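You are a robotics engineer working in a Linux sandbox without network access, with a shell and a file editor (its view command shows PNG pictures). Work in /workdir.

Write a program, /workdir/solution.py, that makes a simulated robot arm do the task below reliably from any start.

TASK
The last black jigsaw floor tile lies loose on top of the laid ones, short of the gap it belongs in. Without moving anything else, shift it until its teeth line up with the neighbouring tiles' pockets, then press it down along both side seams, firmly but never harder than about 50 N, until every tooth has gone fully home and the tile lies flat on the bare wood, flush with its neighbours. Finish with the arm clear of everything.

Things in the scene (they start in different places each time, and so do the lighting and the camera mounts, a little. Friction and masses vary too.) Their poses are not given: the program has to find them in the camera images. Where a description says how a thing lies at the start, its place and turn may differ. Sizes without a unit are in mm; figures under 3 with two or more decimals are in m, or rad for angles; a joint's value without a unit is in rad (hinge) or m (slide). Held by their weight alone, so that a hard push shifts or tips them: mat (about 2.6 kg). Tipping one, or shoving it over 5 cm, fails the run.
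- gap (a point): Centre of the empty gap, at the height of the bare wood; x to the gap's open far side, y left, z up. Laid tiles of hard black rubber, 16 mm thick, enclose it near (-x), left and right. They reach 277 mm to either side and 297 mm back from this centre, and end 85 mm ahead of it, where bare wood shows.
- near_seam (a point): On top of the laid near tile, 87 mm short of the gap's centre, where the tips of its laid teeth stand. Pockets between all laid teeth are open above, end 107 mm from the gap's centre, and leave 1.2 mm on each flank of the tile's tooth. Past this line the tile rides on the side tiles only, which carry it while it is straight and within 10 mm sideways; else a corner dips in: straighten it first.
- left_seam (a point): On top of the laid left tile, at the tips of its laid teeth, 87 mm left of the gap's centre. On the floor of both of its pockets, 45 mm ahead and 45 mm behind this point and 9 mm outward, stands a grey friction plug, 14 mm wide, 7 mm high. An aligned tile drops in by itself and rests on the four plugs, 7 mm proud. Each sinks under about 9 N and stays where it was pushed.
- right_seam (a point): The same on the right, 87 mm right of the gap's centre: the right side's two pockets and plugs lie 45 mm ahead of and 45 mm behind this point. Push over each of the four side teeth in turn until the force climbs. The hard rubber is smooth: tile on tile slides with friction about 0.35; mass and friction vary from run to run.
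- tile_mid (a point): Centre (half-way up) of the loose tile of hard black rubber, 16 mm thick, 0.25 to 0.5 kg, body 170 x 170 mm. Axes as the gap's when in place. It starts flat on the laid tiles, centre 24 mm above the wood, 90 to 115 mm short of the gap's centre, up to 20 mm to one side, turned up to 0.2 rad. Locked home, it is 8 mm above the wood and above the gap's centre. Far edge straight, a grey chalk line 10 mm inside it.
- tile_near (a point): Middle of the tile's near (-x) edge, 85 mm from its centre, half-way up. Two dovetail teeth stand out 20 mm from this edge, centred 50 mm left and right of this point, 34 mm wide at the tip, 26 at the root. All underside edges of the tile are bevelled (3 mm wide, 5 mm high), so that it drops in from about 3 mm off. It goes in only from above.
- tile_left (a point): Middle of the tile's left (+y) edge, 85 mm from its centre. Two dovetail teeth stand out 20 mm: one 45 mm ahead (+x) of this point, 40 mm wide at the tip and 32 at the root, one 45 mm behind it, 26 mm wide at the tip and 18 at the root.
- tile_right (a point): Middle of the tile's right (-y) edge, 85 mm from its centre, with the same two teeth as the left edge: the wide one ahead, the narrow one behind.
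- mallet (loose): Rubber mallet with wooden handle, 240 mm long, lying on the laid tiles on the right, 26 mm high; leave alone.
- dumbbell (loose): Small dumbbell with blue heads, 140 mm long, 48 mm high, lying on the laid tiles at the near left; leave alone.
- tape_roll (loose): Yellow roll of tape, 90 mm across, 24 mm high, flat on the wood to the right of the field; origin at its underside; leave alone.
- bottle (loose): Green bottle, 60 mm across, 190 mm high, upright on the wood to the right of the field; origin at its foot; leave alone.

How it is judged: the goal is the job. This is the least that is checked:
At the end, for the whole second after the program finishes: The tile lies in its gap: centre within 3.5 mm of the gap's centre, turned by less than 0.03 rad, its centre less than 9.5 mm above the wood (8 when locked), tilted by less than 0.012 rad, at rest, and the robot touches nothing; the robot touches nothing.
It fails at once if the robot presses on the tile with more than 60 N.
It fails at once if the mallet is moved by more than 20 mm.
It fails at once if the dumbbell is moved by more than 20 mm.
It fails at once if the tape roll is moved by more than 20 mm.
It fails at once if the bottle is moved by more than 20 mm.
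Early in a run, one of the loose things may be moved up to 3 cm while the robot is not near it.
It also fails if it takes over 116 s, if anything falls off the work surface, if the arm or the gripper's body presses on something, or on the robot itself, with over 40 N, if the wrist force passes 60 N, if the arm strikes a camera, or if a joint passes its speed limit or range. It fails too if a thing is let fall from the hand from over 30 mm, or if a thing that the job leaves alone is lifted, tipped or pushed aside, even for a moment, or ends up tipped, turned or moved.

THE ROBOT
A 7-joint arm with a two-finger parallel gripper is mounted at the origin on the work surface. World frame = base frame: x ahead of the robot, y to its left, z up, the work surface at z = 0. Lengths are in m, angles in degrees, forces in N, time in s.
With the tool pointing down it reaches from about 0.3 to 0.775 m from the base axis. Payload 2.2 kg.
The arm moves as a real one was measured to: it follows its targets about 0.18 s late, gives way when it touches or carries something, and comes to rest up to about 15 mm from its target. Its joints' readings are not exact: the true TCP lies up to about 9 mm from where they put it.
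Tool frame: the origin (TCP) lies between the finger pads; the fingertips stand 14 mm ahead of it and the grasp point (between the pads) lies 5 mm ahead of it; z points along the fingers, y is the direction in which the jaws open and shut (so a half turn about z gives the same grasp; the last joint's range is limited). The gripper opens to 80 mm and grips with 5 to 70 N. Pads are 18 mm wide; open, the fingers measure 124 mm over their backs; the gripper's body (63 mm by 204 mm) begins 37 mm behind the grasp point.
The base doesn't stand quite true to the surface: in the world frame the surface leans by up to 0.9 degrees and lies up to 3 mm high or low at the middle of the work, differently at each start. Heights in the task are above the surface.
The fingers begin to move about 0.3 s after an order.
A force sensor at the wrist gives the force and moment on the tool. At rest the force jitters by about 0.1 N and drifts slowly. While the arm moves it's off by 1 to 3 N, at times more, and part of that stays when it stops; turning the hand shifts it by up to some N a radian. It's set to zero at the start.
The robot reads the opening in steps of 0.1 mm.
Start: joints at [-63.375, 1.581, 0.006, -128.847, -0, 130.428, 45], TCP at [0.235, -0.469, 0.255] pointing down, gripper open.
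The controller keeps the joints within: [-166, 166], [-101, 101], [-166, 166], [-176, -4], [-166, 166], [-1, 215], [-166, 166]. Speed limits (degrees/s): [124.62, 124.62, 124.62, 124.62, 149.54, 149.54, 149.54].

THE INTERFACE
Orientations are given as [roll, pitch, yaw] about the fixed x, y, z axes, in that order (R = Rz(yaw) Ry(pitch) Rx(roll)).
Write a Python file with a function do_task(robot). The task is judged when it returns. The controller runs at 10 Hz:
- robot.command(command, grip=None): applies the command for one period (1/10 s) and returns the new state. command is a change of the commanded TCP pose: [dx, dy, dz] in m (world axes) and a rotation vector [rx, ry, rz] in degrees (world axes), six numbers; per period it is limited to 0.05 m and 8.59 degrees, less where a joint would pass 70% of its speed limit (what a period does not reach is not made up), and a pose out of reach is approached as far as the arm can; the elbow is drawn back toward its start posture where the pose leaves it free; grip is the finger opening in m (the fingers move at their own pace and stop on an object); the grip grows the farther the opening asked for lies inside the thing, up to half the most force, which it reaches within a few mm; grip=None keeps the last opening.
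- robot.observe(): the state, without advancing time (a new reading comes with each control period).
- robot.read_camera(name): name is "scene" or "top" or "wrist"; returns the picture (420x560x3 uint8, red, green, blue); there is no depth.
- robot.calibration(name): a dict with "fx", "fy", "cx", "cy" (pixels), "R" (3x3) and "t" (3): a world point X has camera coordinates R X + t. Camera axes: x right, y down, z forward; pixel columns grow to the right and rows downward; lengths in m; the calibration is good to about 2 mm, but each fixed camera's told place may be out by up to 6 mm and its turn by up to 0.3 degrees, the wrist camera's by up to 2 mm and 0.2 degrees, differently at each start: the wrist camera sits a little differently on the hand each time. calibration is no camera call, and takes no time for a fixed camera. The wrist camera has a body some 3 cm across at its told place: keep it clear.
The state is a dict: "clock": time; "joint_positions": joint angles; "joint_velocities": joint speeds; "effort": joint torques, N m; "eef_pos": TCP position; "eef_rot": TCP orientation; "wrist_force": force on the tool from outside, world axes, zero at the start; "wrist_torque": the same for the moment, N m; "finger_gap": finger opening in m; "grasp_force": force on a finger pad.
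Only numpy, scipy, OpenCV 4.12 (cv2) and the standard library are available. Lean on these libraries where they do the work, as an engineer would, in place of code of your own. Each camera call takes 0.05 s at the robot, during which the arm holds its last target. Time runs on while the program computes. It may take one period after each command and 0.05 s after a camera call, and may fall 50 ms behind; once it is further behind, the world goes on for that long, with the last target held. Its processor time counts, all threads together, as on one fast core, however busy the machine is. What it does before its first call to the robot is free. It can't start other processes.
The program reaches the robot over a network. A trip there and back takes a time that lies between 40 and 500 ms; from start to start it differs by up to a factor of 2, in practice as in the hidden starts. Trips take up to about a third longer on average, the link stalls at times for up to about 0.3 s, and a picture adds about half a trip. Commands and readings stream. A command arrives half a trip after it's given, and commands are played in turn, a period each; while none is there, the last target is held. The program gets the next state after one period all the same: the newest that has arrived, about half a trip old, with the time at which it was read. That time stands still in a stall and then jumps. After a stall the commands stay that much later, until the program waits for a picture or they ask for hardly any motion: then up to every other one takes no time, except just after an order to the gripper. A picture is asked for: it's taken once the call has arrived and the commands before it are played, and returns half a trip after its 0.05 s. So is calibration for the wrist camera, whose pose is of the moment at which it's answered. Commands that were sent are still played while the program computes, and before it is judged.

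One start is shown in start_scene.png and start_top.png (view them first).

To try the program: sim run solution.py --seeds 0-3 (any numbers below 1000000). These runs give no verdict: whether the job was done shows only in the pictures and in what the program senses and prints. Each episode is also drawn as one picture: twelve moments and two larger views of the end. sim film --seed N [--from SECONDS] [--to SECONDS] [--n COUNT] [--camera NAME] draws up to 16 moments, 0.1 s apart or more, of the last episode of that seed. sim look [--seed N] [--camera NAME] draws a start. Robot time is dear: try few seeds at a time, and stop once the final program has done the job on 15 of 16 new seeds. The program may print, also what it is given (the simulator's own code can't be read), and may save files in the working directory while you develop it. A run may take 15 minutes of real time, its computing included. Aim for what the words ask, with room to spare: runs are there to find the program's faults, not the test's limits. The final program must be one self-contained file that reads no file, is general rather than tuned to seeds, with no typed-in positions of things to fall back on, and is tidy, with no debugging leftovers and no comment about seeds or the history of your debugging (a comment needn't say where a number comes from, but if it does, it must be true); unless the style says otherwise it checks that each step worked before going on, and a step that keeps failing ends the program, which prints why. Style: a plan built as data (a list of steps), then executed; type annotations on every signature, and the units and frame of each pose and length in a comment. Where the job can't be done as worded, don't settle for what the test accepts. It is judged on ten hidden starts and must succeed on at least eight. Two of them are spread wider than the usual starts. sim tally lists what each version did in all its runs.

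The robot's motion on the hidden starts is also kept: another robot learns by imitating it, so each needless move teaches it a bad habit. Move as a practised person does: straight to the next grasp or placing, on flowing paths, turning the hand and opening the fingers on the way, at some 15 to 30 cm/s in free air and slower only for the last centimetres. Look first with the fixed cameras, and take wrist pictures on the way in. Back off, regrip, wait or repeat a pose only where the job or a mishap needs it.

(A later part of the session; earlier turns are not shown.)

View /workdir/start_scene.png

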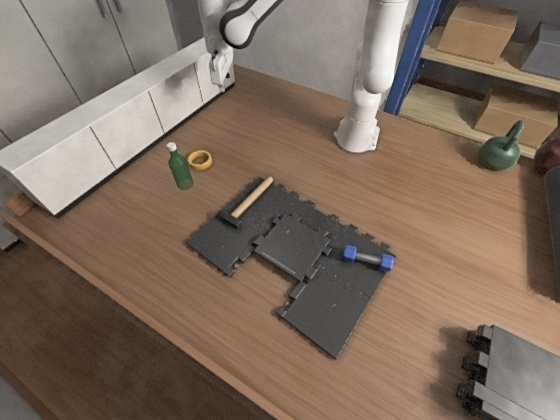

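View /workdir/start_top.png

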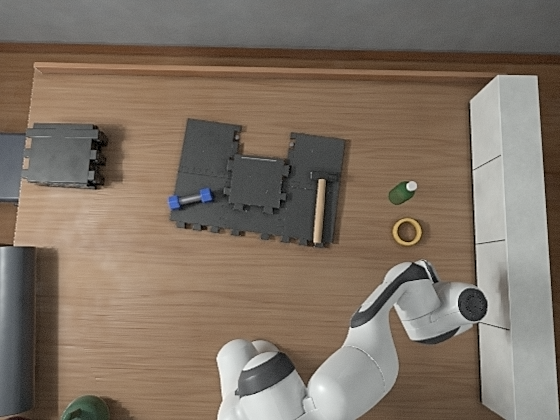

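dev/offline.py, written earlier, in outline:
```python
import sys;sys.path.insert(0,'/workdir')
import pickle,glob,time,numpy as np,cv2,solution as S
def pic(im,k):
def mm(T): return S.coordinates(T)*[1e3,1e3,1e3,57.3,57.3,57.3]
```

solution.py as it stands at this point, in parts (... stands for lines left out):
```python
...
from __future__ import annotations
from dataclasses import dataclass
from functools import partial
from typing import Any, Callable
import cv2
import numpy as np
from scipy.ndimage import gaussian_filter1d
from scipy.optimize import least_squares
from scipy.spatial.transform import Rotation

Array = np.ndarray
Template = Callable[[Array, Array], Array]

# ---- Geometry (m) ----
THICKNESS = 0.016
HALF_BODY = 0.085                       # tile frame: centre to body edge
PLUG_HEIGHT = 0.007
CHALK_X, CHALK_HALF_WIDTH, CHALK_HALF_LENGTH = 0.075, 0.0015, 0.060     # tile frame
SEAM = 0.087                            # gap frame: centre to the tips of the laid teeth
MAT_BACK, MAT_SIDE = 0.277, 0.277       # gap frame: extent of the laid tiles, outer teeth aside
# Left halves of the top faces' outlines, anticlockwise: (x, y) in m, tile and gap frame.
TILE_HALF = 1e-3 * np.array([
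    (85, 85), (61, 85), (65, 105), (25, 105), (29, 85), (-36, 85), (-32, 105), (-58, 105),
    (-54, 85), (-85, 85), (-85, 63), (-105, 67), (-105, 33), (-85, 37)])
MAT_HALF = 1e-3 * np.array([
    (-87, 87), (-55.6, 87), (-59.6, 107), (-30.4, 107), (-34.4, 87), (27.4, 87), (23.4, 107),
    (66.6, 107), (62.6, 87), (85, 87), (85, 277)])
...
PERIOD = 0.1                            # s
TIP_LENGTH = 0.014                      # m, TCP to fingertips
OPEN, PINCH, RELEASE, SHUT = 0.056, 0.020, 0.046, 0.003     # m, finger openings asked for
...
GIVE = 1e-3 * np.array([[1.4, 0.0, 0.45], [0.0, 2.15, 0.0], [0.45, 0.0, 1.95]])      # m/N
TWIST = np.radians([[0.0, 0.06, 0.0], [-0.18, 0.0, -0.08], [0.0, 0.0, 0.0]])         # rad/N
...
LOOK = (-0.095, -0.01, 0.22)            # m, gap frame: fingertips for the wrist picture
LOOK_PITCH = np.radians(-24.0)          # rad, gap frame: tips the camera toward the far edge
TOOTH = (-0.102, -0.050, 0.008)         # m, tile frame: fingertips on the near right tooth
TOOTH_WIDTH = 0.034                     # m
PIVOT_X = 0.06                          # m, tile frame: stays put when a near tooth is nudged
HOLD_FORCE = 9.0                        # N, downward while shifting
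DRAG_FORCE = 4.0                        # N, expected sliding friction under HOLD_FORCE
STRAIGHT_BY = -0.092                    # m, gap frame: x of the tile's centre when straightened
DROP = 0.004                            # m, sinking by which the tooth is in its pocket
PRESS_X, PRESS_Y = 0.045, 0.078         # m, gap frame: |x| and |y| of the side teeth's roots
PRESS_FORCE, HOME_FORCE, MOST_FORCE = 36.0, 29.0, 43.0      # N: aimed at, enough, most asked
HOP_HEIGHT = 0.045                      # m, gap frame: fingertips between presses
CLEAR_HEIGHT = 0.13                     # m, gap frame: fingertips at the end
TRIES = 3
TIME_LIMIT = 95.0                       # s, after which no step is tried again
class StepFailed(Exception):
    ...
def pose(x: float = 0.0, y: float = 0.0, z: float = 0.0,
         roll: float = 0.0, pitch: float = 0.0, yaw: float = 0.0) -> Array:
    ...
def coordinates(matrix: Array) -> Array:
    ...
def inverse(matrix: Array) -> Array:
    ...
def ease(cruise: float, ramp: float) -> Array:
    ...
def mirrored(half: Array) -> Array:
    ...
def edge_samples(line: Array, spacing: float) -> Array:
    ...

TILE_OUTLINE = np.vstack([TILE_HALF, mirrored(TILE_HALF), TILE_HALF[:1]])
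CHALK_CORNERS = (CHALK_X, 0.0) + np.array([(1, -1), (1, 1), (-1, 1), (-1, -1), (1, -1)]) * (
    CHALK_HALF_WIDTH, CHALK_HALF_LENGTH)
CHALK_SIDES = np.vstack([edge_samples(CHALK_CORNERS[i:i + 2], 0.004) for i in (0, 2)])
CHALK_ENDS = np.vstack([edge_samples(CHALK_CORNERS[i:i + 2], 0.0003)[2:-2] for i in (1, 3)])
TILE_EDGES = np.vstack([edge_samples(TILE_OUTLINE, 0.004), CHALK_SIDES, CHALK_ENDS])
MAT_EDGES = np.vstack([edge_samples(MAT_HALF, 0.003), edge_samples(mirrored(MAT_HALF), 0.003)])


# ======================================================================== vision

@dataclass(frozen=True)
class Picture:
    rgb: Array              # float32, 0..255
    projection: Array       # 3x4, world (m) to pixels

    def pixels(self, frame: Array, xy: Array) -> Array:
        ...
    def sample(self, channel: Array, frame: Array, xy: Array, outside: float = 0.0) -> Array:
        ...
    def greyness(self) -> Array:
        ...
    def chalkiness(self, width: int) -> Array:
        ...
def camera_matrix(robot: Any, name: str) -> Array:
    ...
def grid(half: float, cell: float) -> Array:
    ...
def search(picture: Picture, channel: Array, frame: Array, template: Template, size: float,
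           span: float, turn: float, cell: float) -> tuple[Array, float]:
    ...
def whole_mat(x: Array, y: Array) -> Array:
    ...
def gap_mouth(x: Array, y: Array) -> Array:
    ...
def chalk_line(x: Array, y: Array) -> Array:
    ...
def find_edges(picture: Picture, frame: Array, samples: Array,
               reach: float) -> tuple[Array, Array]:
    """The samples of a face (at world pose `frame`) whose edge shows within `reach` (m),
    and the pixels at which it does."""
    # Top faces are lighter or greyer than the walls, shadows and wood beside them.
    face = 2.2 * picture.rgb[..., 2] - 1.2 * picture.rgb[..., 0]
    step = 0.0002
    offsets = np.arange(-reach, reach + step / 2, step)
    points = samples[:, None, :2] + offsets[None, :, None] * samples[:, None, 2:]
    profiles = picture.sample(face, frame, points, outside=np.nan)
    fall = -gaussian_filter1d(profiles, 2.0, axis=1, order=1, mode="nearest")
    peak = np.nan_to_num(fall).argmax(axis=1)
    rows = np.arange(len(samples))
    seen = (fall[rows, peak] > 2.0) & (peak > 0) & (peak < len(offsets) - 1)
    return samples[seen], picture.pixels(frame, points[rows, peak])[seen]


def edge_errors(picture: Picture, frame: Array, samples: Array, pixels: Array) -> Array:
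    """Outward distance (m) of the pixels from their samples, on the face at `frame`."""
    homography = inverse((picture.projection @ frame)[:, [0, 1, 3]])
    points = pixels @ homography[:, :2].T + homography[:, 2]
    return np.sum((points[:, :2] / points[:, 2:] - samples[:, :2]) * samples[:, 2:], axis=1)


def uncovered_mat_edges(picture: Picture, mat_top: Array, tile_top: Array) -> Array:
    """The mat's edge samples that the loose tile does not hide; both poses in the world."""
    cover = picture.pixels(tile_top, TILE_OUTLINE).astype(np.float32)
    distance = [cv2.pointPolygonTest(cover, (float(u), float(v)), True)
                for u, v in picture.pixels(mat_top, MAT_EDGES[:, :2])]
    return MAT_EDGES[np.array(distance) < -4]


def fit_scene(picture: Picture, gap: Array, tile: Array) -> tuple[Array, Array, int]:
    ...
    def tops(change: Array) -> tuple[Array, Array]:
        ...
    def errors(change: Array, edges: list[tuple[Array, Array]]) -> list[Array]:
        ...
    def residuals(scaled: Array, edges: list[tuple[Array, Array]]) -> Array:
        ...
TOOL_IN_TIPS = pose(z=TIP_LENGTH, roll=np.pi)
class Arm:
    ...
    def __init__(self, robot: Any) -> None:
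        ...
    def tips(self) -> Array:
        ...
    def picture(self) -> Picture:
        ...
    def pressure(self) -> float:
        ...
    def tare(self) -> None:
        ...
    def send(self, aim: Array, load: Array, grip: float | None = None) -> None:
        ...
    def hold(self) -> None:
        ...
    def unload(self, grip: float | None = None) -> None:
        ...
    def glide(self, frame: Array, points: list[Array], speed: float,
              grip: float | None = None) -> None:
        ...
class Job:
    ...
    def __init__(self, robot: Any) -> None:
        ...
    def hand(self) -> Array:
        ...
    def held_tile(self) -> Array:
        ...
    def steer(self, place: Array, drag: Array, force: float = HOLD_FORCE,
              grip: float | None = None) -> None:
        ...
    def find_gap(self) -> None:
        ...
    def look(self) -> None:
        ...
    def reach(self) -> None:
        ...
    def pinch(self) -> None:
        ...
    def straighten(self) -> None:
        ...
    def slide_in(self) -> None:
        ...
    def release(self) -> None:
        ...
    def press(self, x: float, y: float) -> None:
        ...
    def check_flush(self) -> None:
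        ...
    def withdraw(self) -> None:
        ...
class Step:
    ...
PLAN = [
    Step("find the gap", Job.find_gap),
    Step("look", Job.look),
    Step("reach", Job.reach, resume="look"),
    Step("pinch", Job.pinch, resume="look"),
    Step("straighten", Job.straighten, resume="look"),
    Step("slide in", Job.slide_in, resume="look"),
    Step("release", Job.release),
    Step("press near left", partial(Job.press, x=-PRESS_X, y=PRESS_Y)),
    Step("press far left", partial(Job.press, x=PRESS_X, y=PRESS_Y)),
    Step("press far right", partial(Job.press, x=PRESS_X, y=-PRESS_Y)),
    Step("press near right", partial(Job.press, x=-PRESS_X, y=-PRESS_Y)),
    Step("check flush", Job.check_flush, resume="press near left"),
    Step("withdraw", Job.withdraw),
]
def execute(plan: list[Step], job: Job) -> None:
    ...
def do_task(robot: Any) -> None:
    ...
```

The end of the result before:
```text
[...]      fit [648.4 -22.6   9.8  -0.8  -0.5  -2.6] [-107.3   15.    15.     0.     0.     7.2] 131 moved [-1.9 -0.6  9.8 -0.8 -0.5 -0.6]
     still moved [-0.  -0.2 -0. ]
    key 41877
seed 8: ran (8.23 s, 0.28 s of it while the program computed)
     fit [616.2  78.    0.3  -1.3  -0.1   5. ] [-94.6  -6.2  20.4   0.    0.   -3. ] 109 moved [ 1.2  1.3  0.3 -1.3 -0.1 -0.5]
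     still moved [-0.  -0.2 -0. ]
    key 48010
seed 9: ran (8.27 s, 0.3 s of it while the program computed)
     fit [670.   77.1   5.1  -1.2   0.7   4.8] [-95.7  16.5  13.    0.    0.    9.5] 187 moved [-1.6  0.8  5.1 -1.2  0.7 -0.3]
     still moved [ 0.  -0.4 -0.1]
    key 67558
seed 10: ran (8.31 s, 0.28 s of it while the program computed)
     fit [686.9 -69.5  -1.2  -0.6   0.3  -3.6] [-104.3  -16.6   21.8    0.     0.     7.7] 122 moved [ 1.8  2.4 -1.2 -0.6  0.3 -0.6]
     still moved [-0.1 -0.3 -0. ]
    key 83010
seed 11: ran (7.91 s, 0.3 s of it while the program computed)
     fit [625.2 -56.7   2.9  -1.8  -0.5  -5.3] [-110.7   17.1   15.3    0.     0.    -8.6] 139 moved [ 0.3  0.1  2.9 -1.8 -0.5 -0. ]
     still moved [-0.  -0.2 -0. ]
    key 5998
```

```bash
cd /workdir; mkdir -p data/col; i=0; for k in 6242 63681 11717 58501 131 82198 12576 41877 48010 67558 83010 5998; do cp data/run_$k.pkl data/col/$i.pkl; i=$((i+1)); done
cat > dev/c1.py <<'E'
import sys;sys.path.insert(0,'/workdir/dev')
from offline import *
a=[];b=[]
for i in range(12):
    L=pickle.load(open(f'data/col/{i}.pkl','rb'));g,t,_=L['fits'][0][3]
    a.append(L['pics'][1][2][:,:,::-1])
    n,tag,im,P=L['pics'][2];p=S.Picture(im.astype('f4'),P);x,y,z,_,_,w=S.coordinates(g);c=S.coordinates(t)
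    b.append(draw(p,S.pose(x,y,z,yaw=w),S.pose(c[0],c[1],.016,yaw=c[5]),1))
for n,o in(('a',a),('b',b)): cv2.imwrite(f'/tmp/{n}.png',np.vstack([np.hstack(o[i:i+3]) for i in range(0,12,3)]))
E
python3 dev/c1.py
```

View /tmp/a.png

View /tmp/b.png

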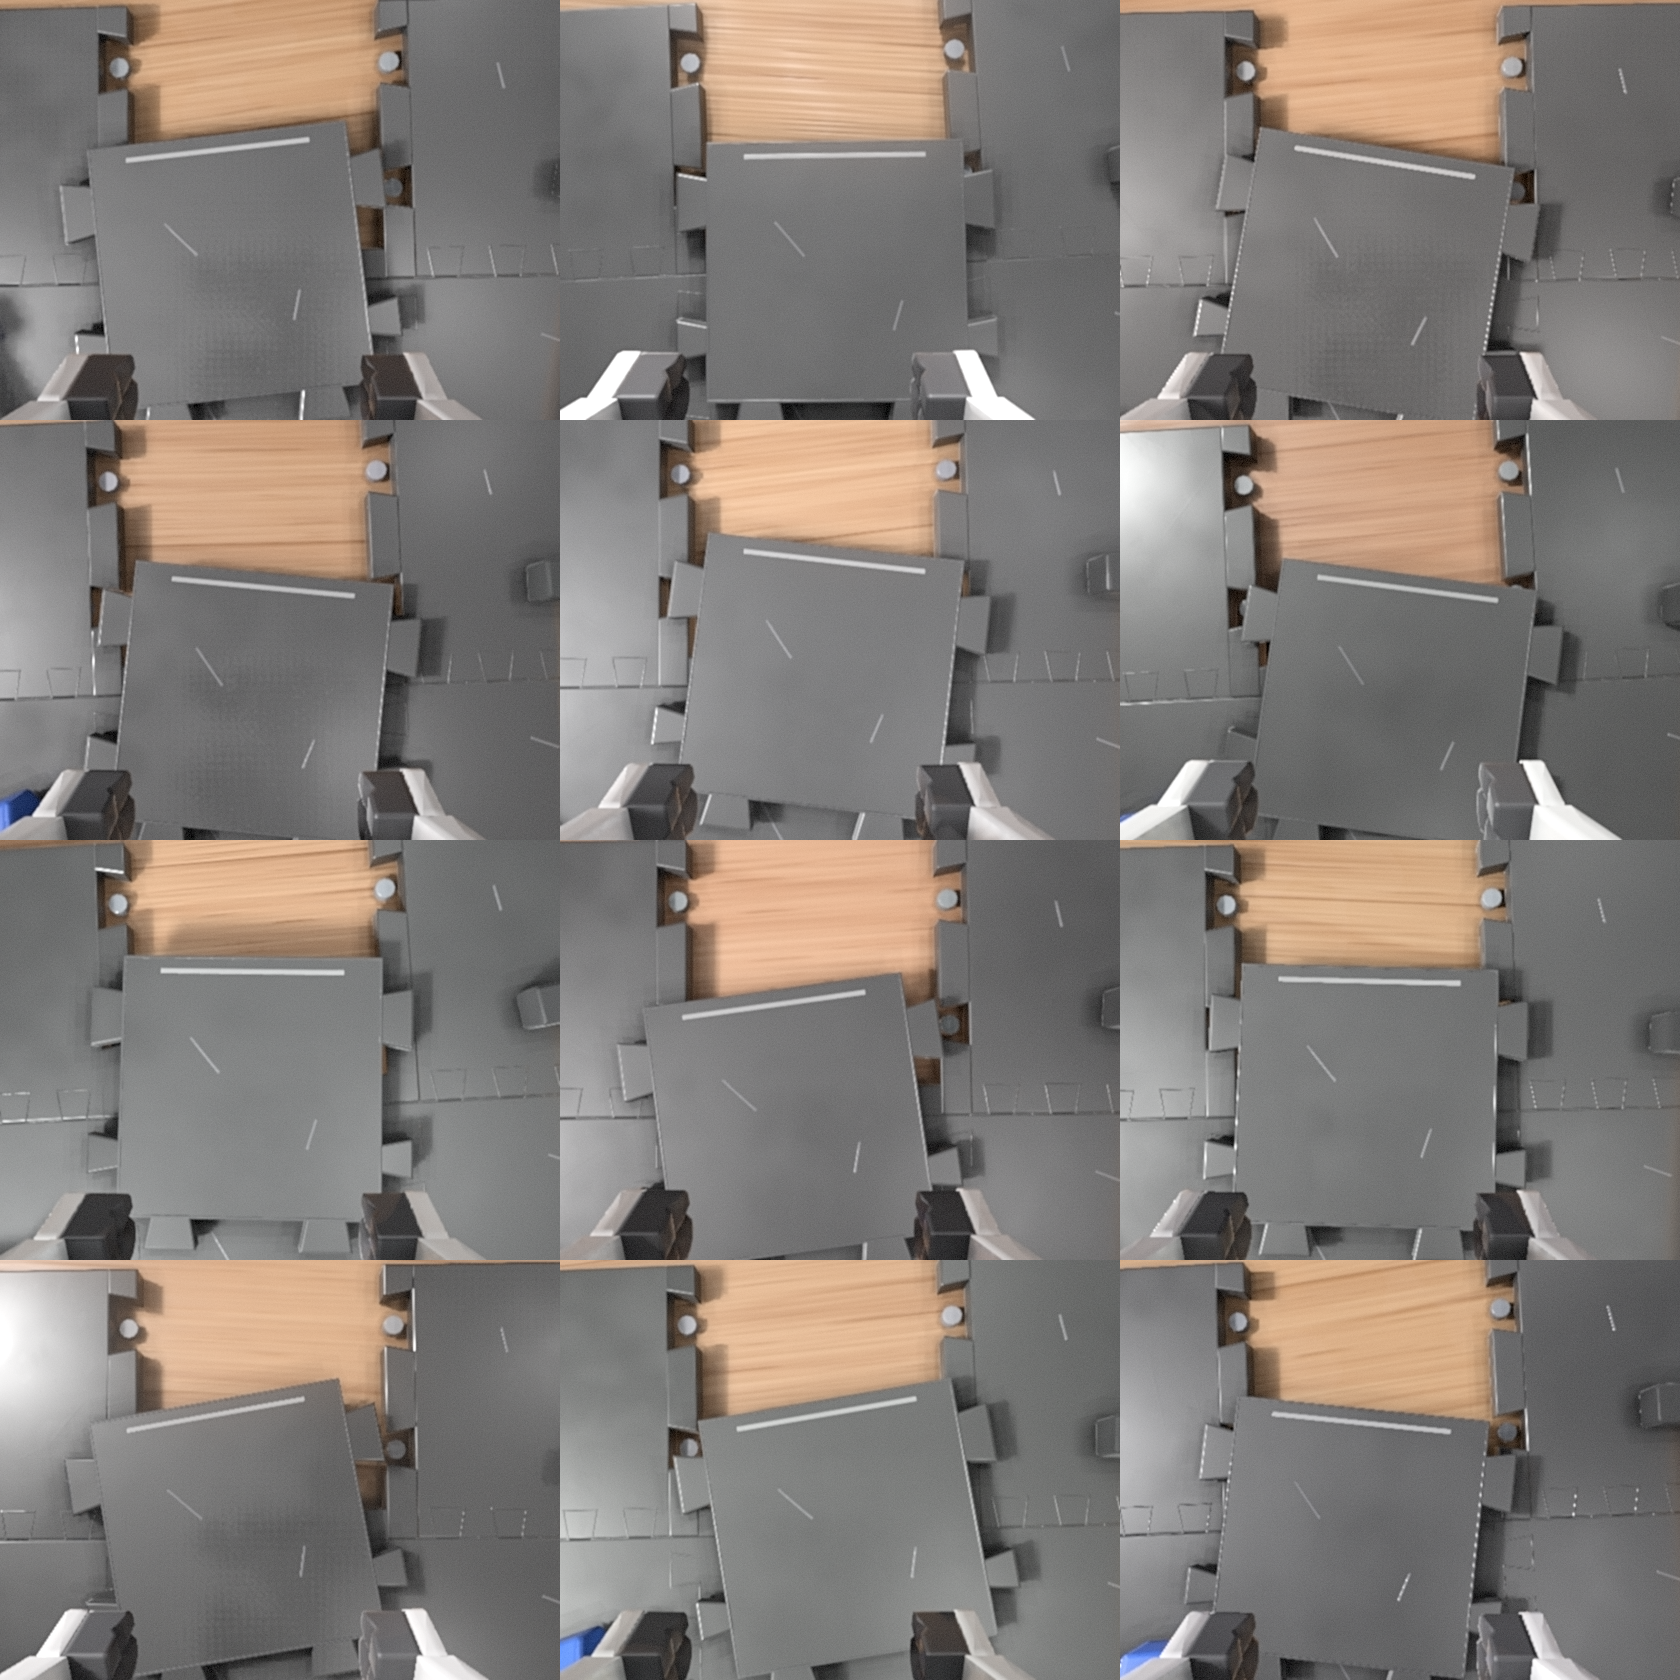

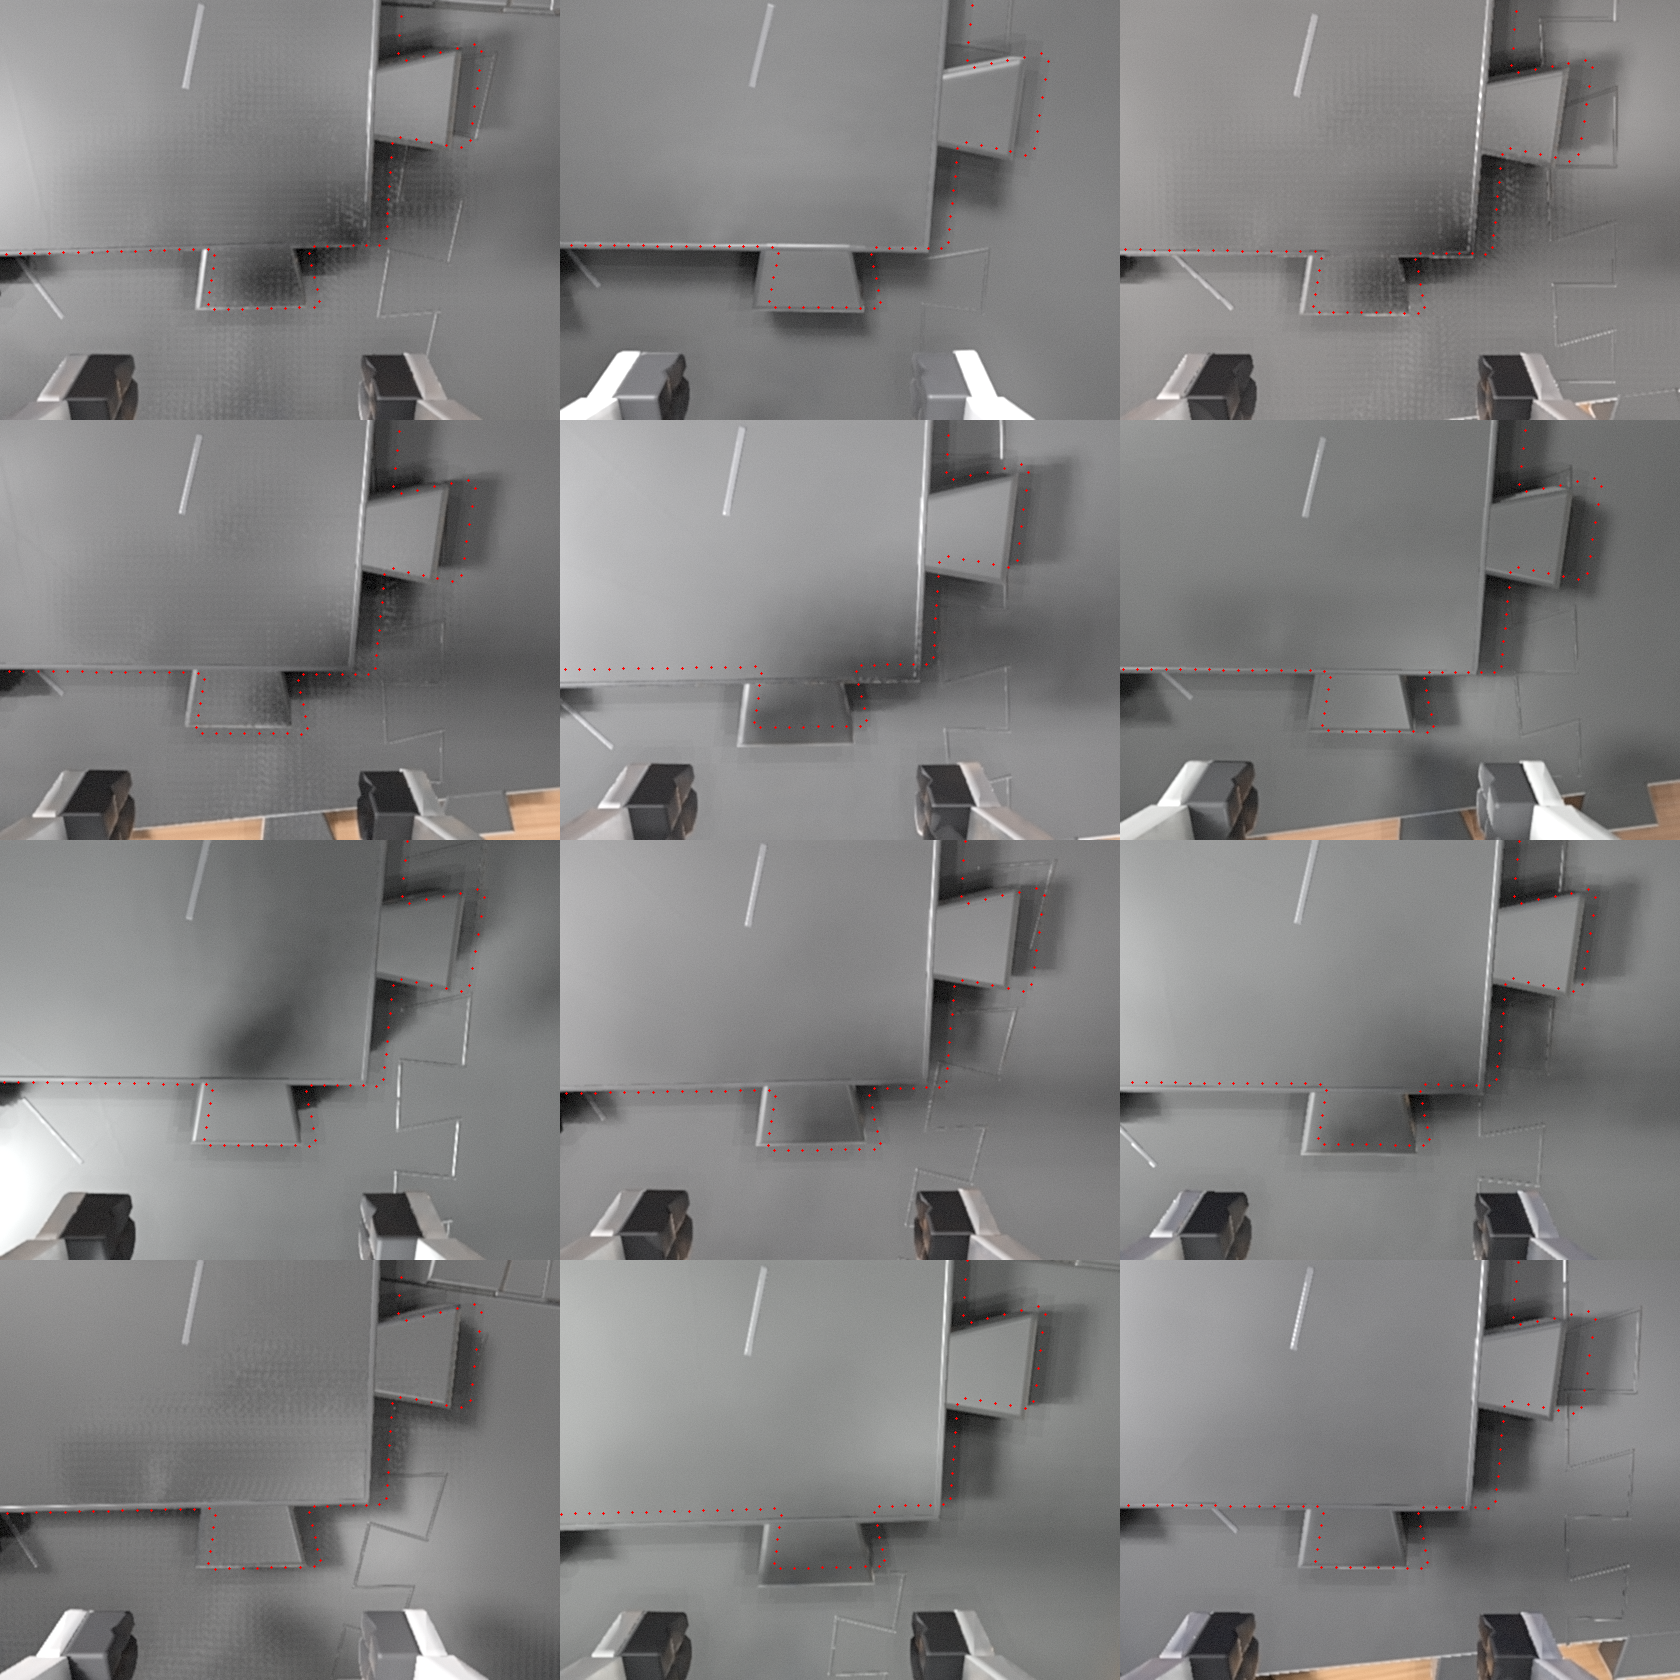

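```bash
cd /workdir; python3 - <<'E'
s=open('solution.py').read()
def rep(a,b):
    global s
    assert s.count(a)==1,a
    s=s.replace(a,b)
def between(a,b,new):
    global s
    i=s.index(a);j=s.index(b,i);s=s[:i]+new+s[j:]
rep('PLUG_HEIGHT = 0.007\n','PLUG_X, PLUG_Y, PLUG_RADIUS, PLUG_HEIGHT = 0.045, 0.096, 0.007, 0.007   # gap frame, far pair\n')
rep('''edge_samples(mirrored(MAT_HALF), 0.003)])
''','''edge_samples(mirrored(MAT_HALF), 0.003)])
PLUG_EDGES = np.array([(PLUG_X + PLUG_RADIUS * np.cos(a), y + PLUG_RADIUS * np.sin(a),
                        np.cos(a), np.sin(a))
                       for y in (PLUG_Y, -PLUG_Y) for a in np.arange(36) * np.pi / 18])
''')
between('def uncovered_mat_edges','# =====','''def uncovered(picture: Picture, frame: Array, samples: Array, tile_top: Array) -> Array:
    """The samples of a face that the loose tile does not hide; both poses in the world."""
    cover = picture.pixels(tile_top, TILE_OUTLINE).astype(np.float32)
    distance = [cv2.pointPolygonTest(cover, (float(u), float(v)), True)
                for u, v in picture.pixels(frame, samples[:, :2])]
    return samples[np.array(distance) < -4]


def facing_away(picture: Picture, frame: Array, samples: Array) -> Array:
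    """The samples of a face (world pose) below which the camera sees no wall."""
    local = picture.projection @ frame
    eye = -np.linalg.solve(local[:, :3], local[:, 3])
    return samples[np.sum((eye[:2] - samples[:, :2]) * samples[:, 2:], axis=1) < 0]


def fit_scene(picture: Picture, gap: Array, tile: Array,
              doubt: float) -> tuple[Array, Array, list[int]]:
    """Refine the gap's pose (world) and the tile's (gap frame) on their edges.

    `doubt` (m) is how far off `gap` may be. Also returns how many edge samples agree on the
    mat, on the plugs and on the tile.
    """
    # Prior spread (m, rad) of the changes: gap x, y, z, roll, pitch, yaw; tile x, y, yaw.
    spread = np.array([doubt, doubt, doubt, doubt, doubt, 5 * doubt, 0.01, 0.01, 0.05])
    noise = 0.0004                      # m, of one edge sample
    top = pose(z=THICKNESS)

    def poses(scaled: Array) -> tuple[Array, Array]:
        change = scaled * spread
        return gap @ pose(*change[:6]), tile @ pose(*change[6:8], yaw=change[8])

    def faces(scaled: Array) -> list[Array]:
        ground, loose = poses(scaled)
        return [ground @ top, ground @ pose(z=PLUG_HEIGHT), ground @ loose @ top]

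    def errors(scaled: Array, edges: list[tuple[Array, Array]]) -> list[Array]:
        return [edge_errors(picture, frame, *found) / noise
                for frame, found in zip(faces(scaled), edges)]

    def residuals(scaled: Array, edges: list[tuple[Array, Array]]) -> Array:
        return np.concatenate([*errors(scaled, edges), scaled])

    scaled = np.zeros(len(spread))
    for reach in (0.005, 0.004, 0.0025, 0.0016):
        mat_top, plug_top, tile_top = faces(scaled)
        mat = uncovered(picture, mat_top, MAT_EDGES, tile_top)
        if reach > 0.002:               # the foot of a lit wall could pass for its top edge
            mat = facing_away(picture, mat_top, mat)
        plugs = uncovered(picture, plug_top, PLUG_EDGES, tile_top)
        edges = [find_edges(picture, mat_top, mat, reach),
                 find_edges(picture, plug_top, plugs, reach),
                 find_edges(picture, tile_top, TILE_EDGES, reach)]
        scaled = least_squares(residuals, scaled, loss="soft_l1", args=(edges,), max_nfev=15).x
    return *poses(scaled), [int(np.sum(np.abs(e) < 2)) for e in errors(scaled, edges)]


def corner_shift(picture: Picture, tile_top: Array) -> tuple[Array, float]:
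    """Shift (m, tile axes) of the tile's near right corner from where its top face (world pose)
    is expected, in a picture from close by; and the share of its outline that shows there."""
    edges = edge_samples(TILE_OUTLINE, 0.0015)
    edges = edges[(edges[:, 0] < -0.028) & (edges[:, 1] < 0.01)]
    points = edges[:, :2] - 0.0005 * edges[:, 2:]       # the middle of the top's small chamfer
    grey = cv2.GaussianBlur(picture.rgb.mean(axis=2), (0, 0), 1.0)
    slopes = [cv2.Sobel(grey, cv2.CV_32F, *axis, scale=1 / 8) for axis in ((1, 0), (0, 1))]
    across = picture.pixels(tile_top, points + 0.001 * edges[:, 2:]) - picture.pixels(
        tile_top, points)
    across /= np.linalg.norm(across, axis=1, keepdims=True)
    shifts = grid(0.014, 0.0005)
    shifted = shifts.reshape(-1, 1, 2) + points
    best = (np.zeros(3), 0.0)
    for z in np.arange(-4, 5) * 0.0015:
        du, dv = (picture.sample(slope, tile_top @ pose(z=z), shifted) for slope in slopes)
        normal = np.abs(du * across[:, 0] + dv * across[:, 1])
        share = np.mean(normal ** 2 / (du ** 2 + dv ** 2 + 2.0), axis=1).reshape(shifts.shape[:2])
        share = cv2.GaussianBlur(share, (0, 0), 0.8)
        if share.max() > best[1]:
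            index = np.unravel_index(share.argmax(), share.shape)
            best = (np.r_[shifts[index], z], float(share.max()))
    return best


''')
rep('''    points = samples[:, None, :2] +''','''    points = samples[:, None, :2] +''')
rep('''    # Top faces are lighter''','''    if len(samples) == 0:
        return samples, np.zeros((0, 2))
    # Top faces are lighter''')
open('solution.py','w').write(s)
E
cat > dev/c2.py <<'E'
import sys;sys.path.insert(0,'/workdir/dev')
from offline import *
np.set_printoptions(precision=1)
a=[];b=[]
for i in range(12):
    L=pickle.load(open(f'data/col/{i}.pkl','rb'));_,g,t,_=L['fits'][0]
    n,tag,im,P=L['pics'][1];p=S.Picture(im.astype('f4'),P);t0=time.process_time()
    g0=g;g,t,n=S.fit_scene(p,g,t,.01);t1=time.process_time();a.append(draw(p,g,t,2)[:460])
    dev=[mm(S.fit_scene(p,g0@S.pose(*d),S.inverse(S.pose(*d[:2]))@L['fits'][0][2],.01)[1])-mm(t) for d in([.002,.003,0],[-.002,-.003,0])]
    x,y,z,_,_,w=S.coordinates(g);c=S.coordinates(t);G=S.pose(x,y,z,yaw=w);T=S.pose(c[0],c[1],.016,yaw=c[5])
    _,tag,im,P=L['pics'][2];p=S.Picture(im.astype('f4'),P);t2=time.process_time()
    sh,sc=S.corner_shift(p,G@T@S.pose(z=.016));t3=time.process_time()
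    bad=S.corner_shift(p,G@T@S.pose(.03,.03,z=.016))[1]
    print(i,mm(g),mm(t)[[0,1,5]],n,np.abs(dev).max().round(1),sh*1e3,'%.2f bad %.2f  %.2f %.2f s'%(sc,bad,t1-t0,t3-t2))
    b.append(draw(p,G,T@S.pose(*sh),1))
cv2.imwrite('/tmp/a.png',np.vstack([np.hstack(a[i:i+2]) for i in (2,4,8,10)]))
cv2.imwrite('/tmp/b.png',np.vstack([np.hstack(b[i:i+3]) for i in range(0,12,3)]))
E
python3 dev/c2.py
```

View /tmp/a.png

View /tmp/b.png

```text
0 [694.  -53.8  10.1  -1.2  -0.5  -5.6] [-94.3  16.3   5.3] [145, 72, 250] 0.0 [-1.5  4.5 -3. ] 0.75 bad 0.22  0.07 0.33 s
1 [649.7 -49.    5.   -1.    0.2   7.4] [-107.    -3.1   -2.1] [139, 72, 228] 0.0 [-1.5  5.   1.5] 0.84 bad 0.24  0.05 0.36 s
2 [672.  -46.4   5.9  -0.9  -0.4  -4.9] [-99.3   8.5 -10.1] [155, 50, 235] 0.0 [-2.5  5.  -1.5] 0.73 bad 0.23  0.06 0.30 s
3 [691.5  24.3   8.5  -1.6  -1.4   2. ] [-112.3   -3.4   -7.6] [141, 71, 222] 0.0 [-2.   4.5 -4.5] 0.82 bad 0.22  0.06 0.37 s
4 [666.   33.2   6.4  -1.7  -0.4  -5. ] [-99.4  -5.8  -7.3] [107, 72, 251] 0.0 [-3.   4.5 -1.5] 0.75 bad 0.22  0.06 0.31 s
5 [706.3 -94.7   5.7  -1.2  -0.5  -2. ] [-113.4   -5.4  -10.2] [155, 71, 192] 0.0 [-2.5  6.  -1.5] 0.82 bad 0.21  0.05 0.30 s
6 [667.1 -63.3   9.1  -0.9  -0.5  -0.6] [-89.9   5.6  -3.9] [108, 68, 264] 0.0 [0. 4. 0.] 0.77 bad 0.24  0.06 0.27 s
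7 [648.7 -22.7   9.7  -0.9  -0.9  -2.7] [-107.4   14.7    7.3] [118, 70, 206] 0.0 [-1.   4.5 -4.5] 0.78 bad 0.20  0.05 0.30 s
8 [614.7  76.5   4.9  -1.8  -0.2   4.8] [-92.9  -5.1  -2.7] [99, 70, 256] 0.0 [-1.5  4.  -1.5] 0.80 bad 0.20  0.06 0.31 s
9 [670.9  76.8   3.5  -1.1   0.1   4.9] [-96.4  16.8   9.5] [193, 54, 199] 0.0 [0.  4.5 1.5] 0.83 bad 0.29  0.05 0.32 s
10 [684.5 -71.2   5.2  -1.6   0.   -3.9] [-101.9  -15.3    7.9] [126, 70, 222] 0.1 [-2.  4.  0.] 0.80 bad 0.19  0.06 0.32 s
11 [625.5 -56.8   2.7  -2.   -0.6  -5.4] [-111.    16.8   -8.4] [135, 67, 219] 0.0 [-3.5  6.  -4.5] 0.82 bad 0.19  0.05 0.29 s
```

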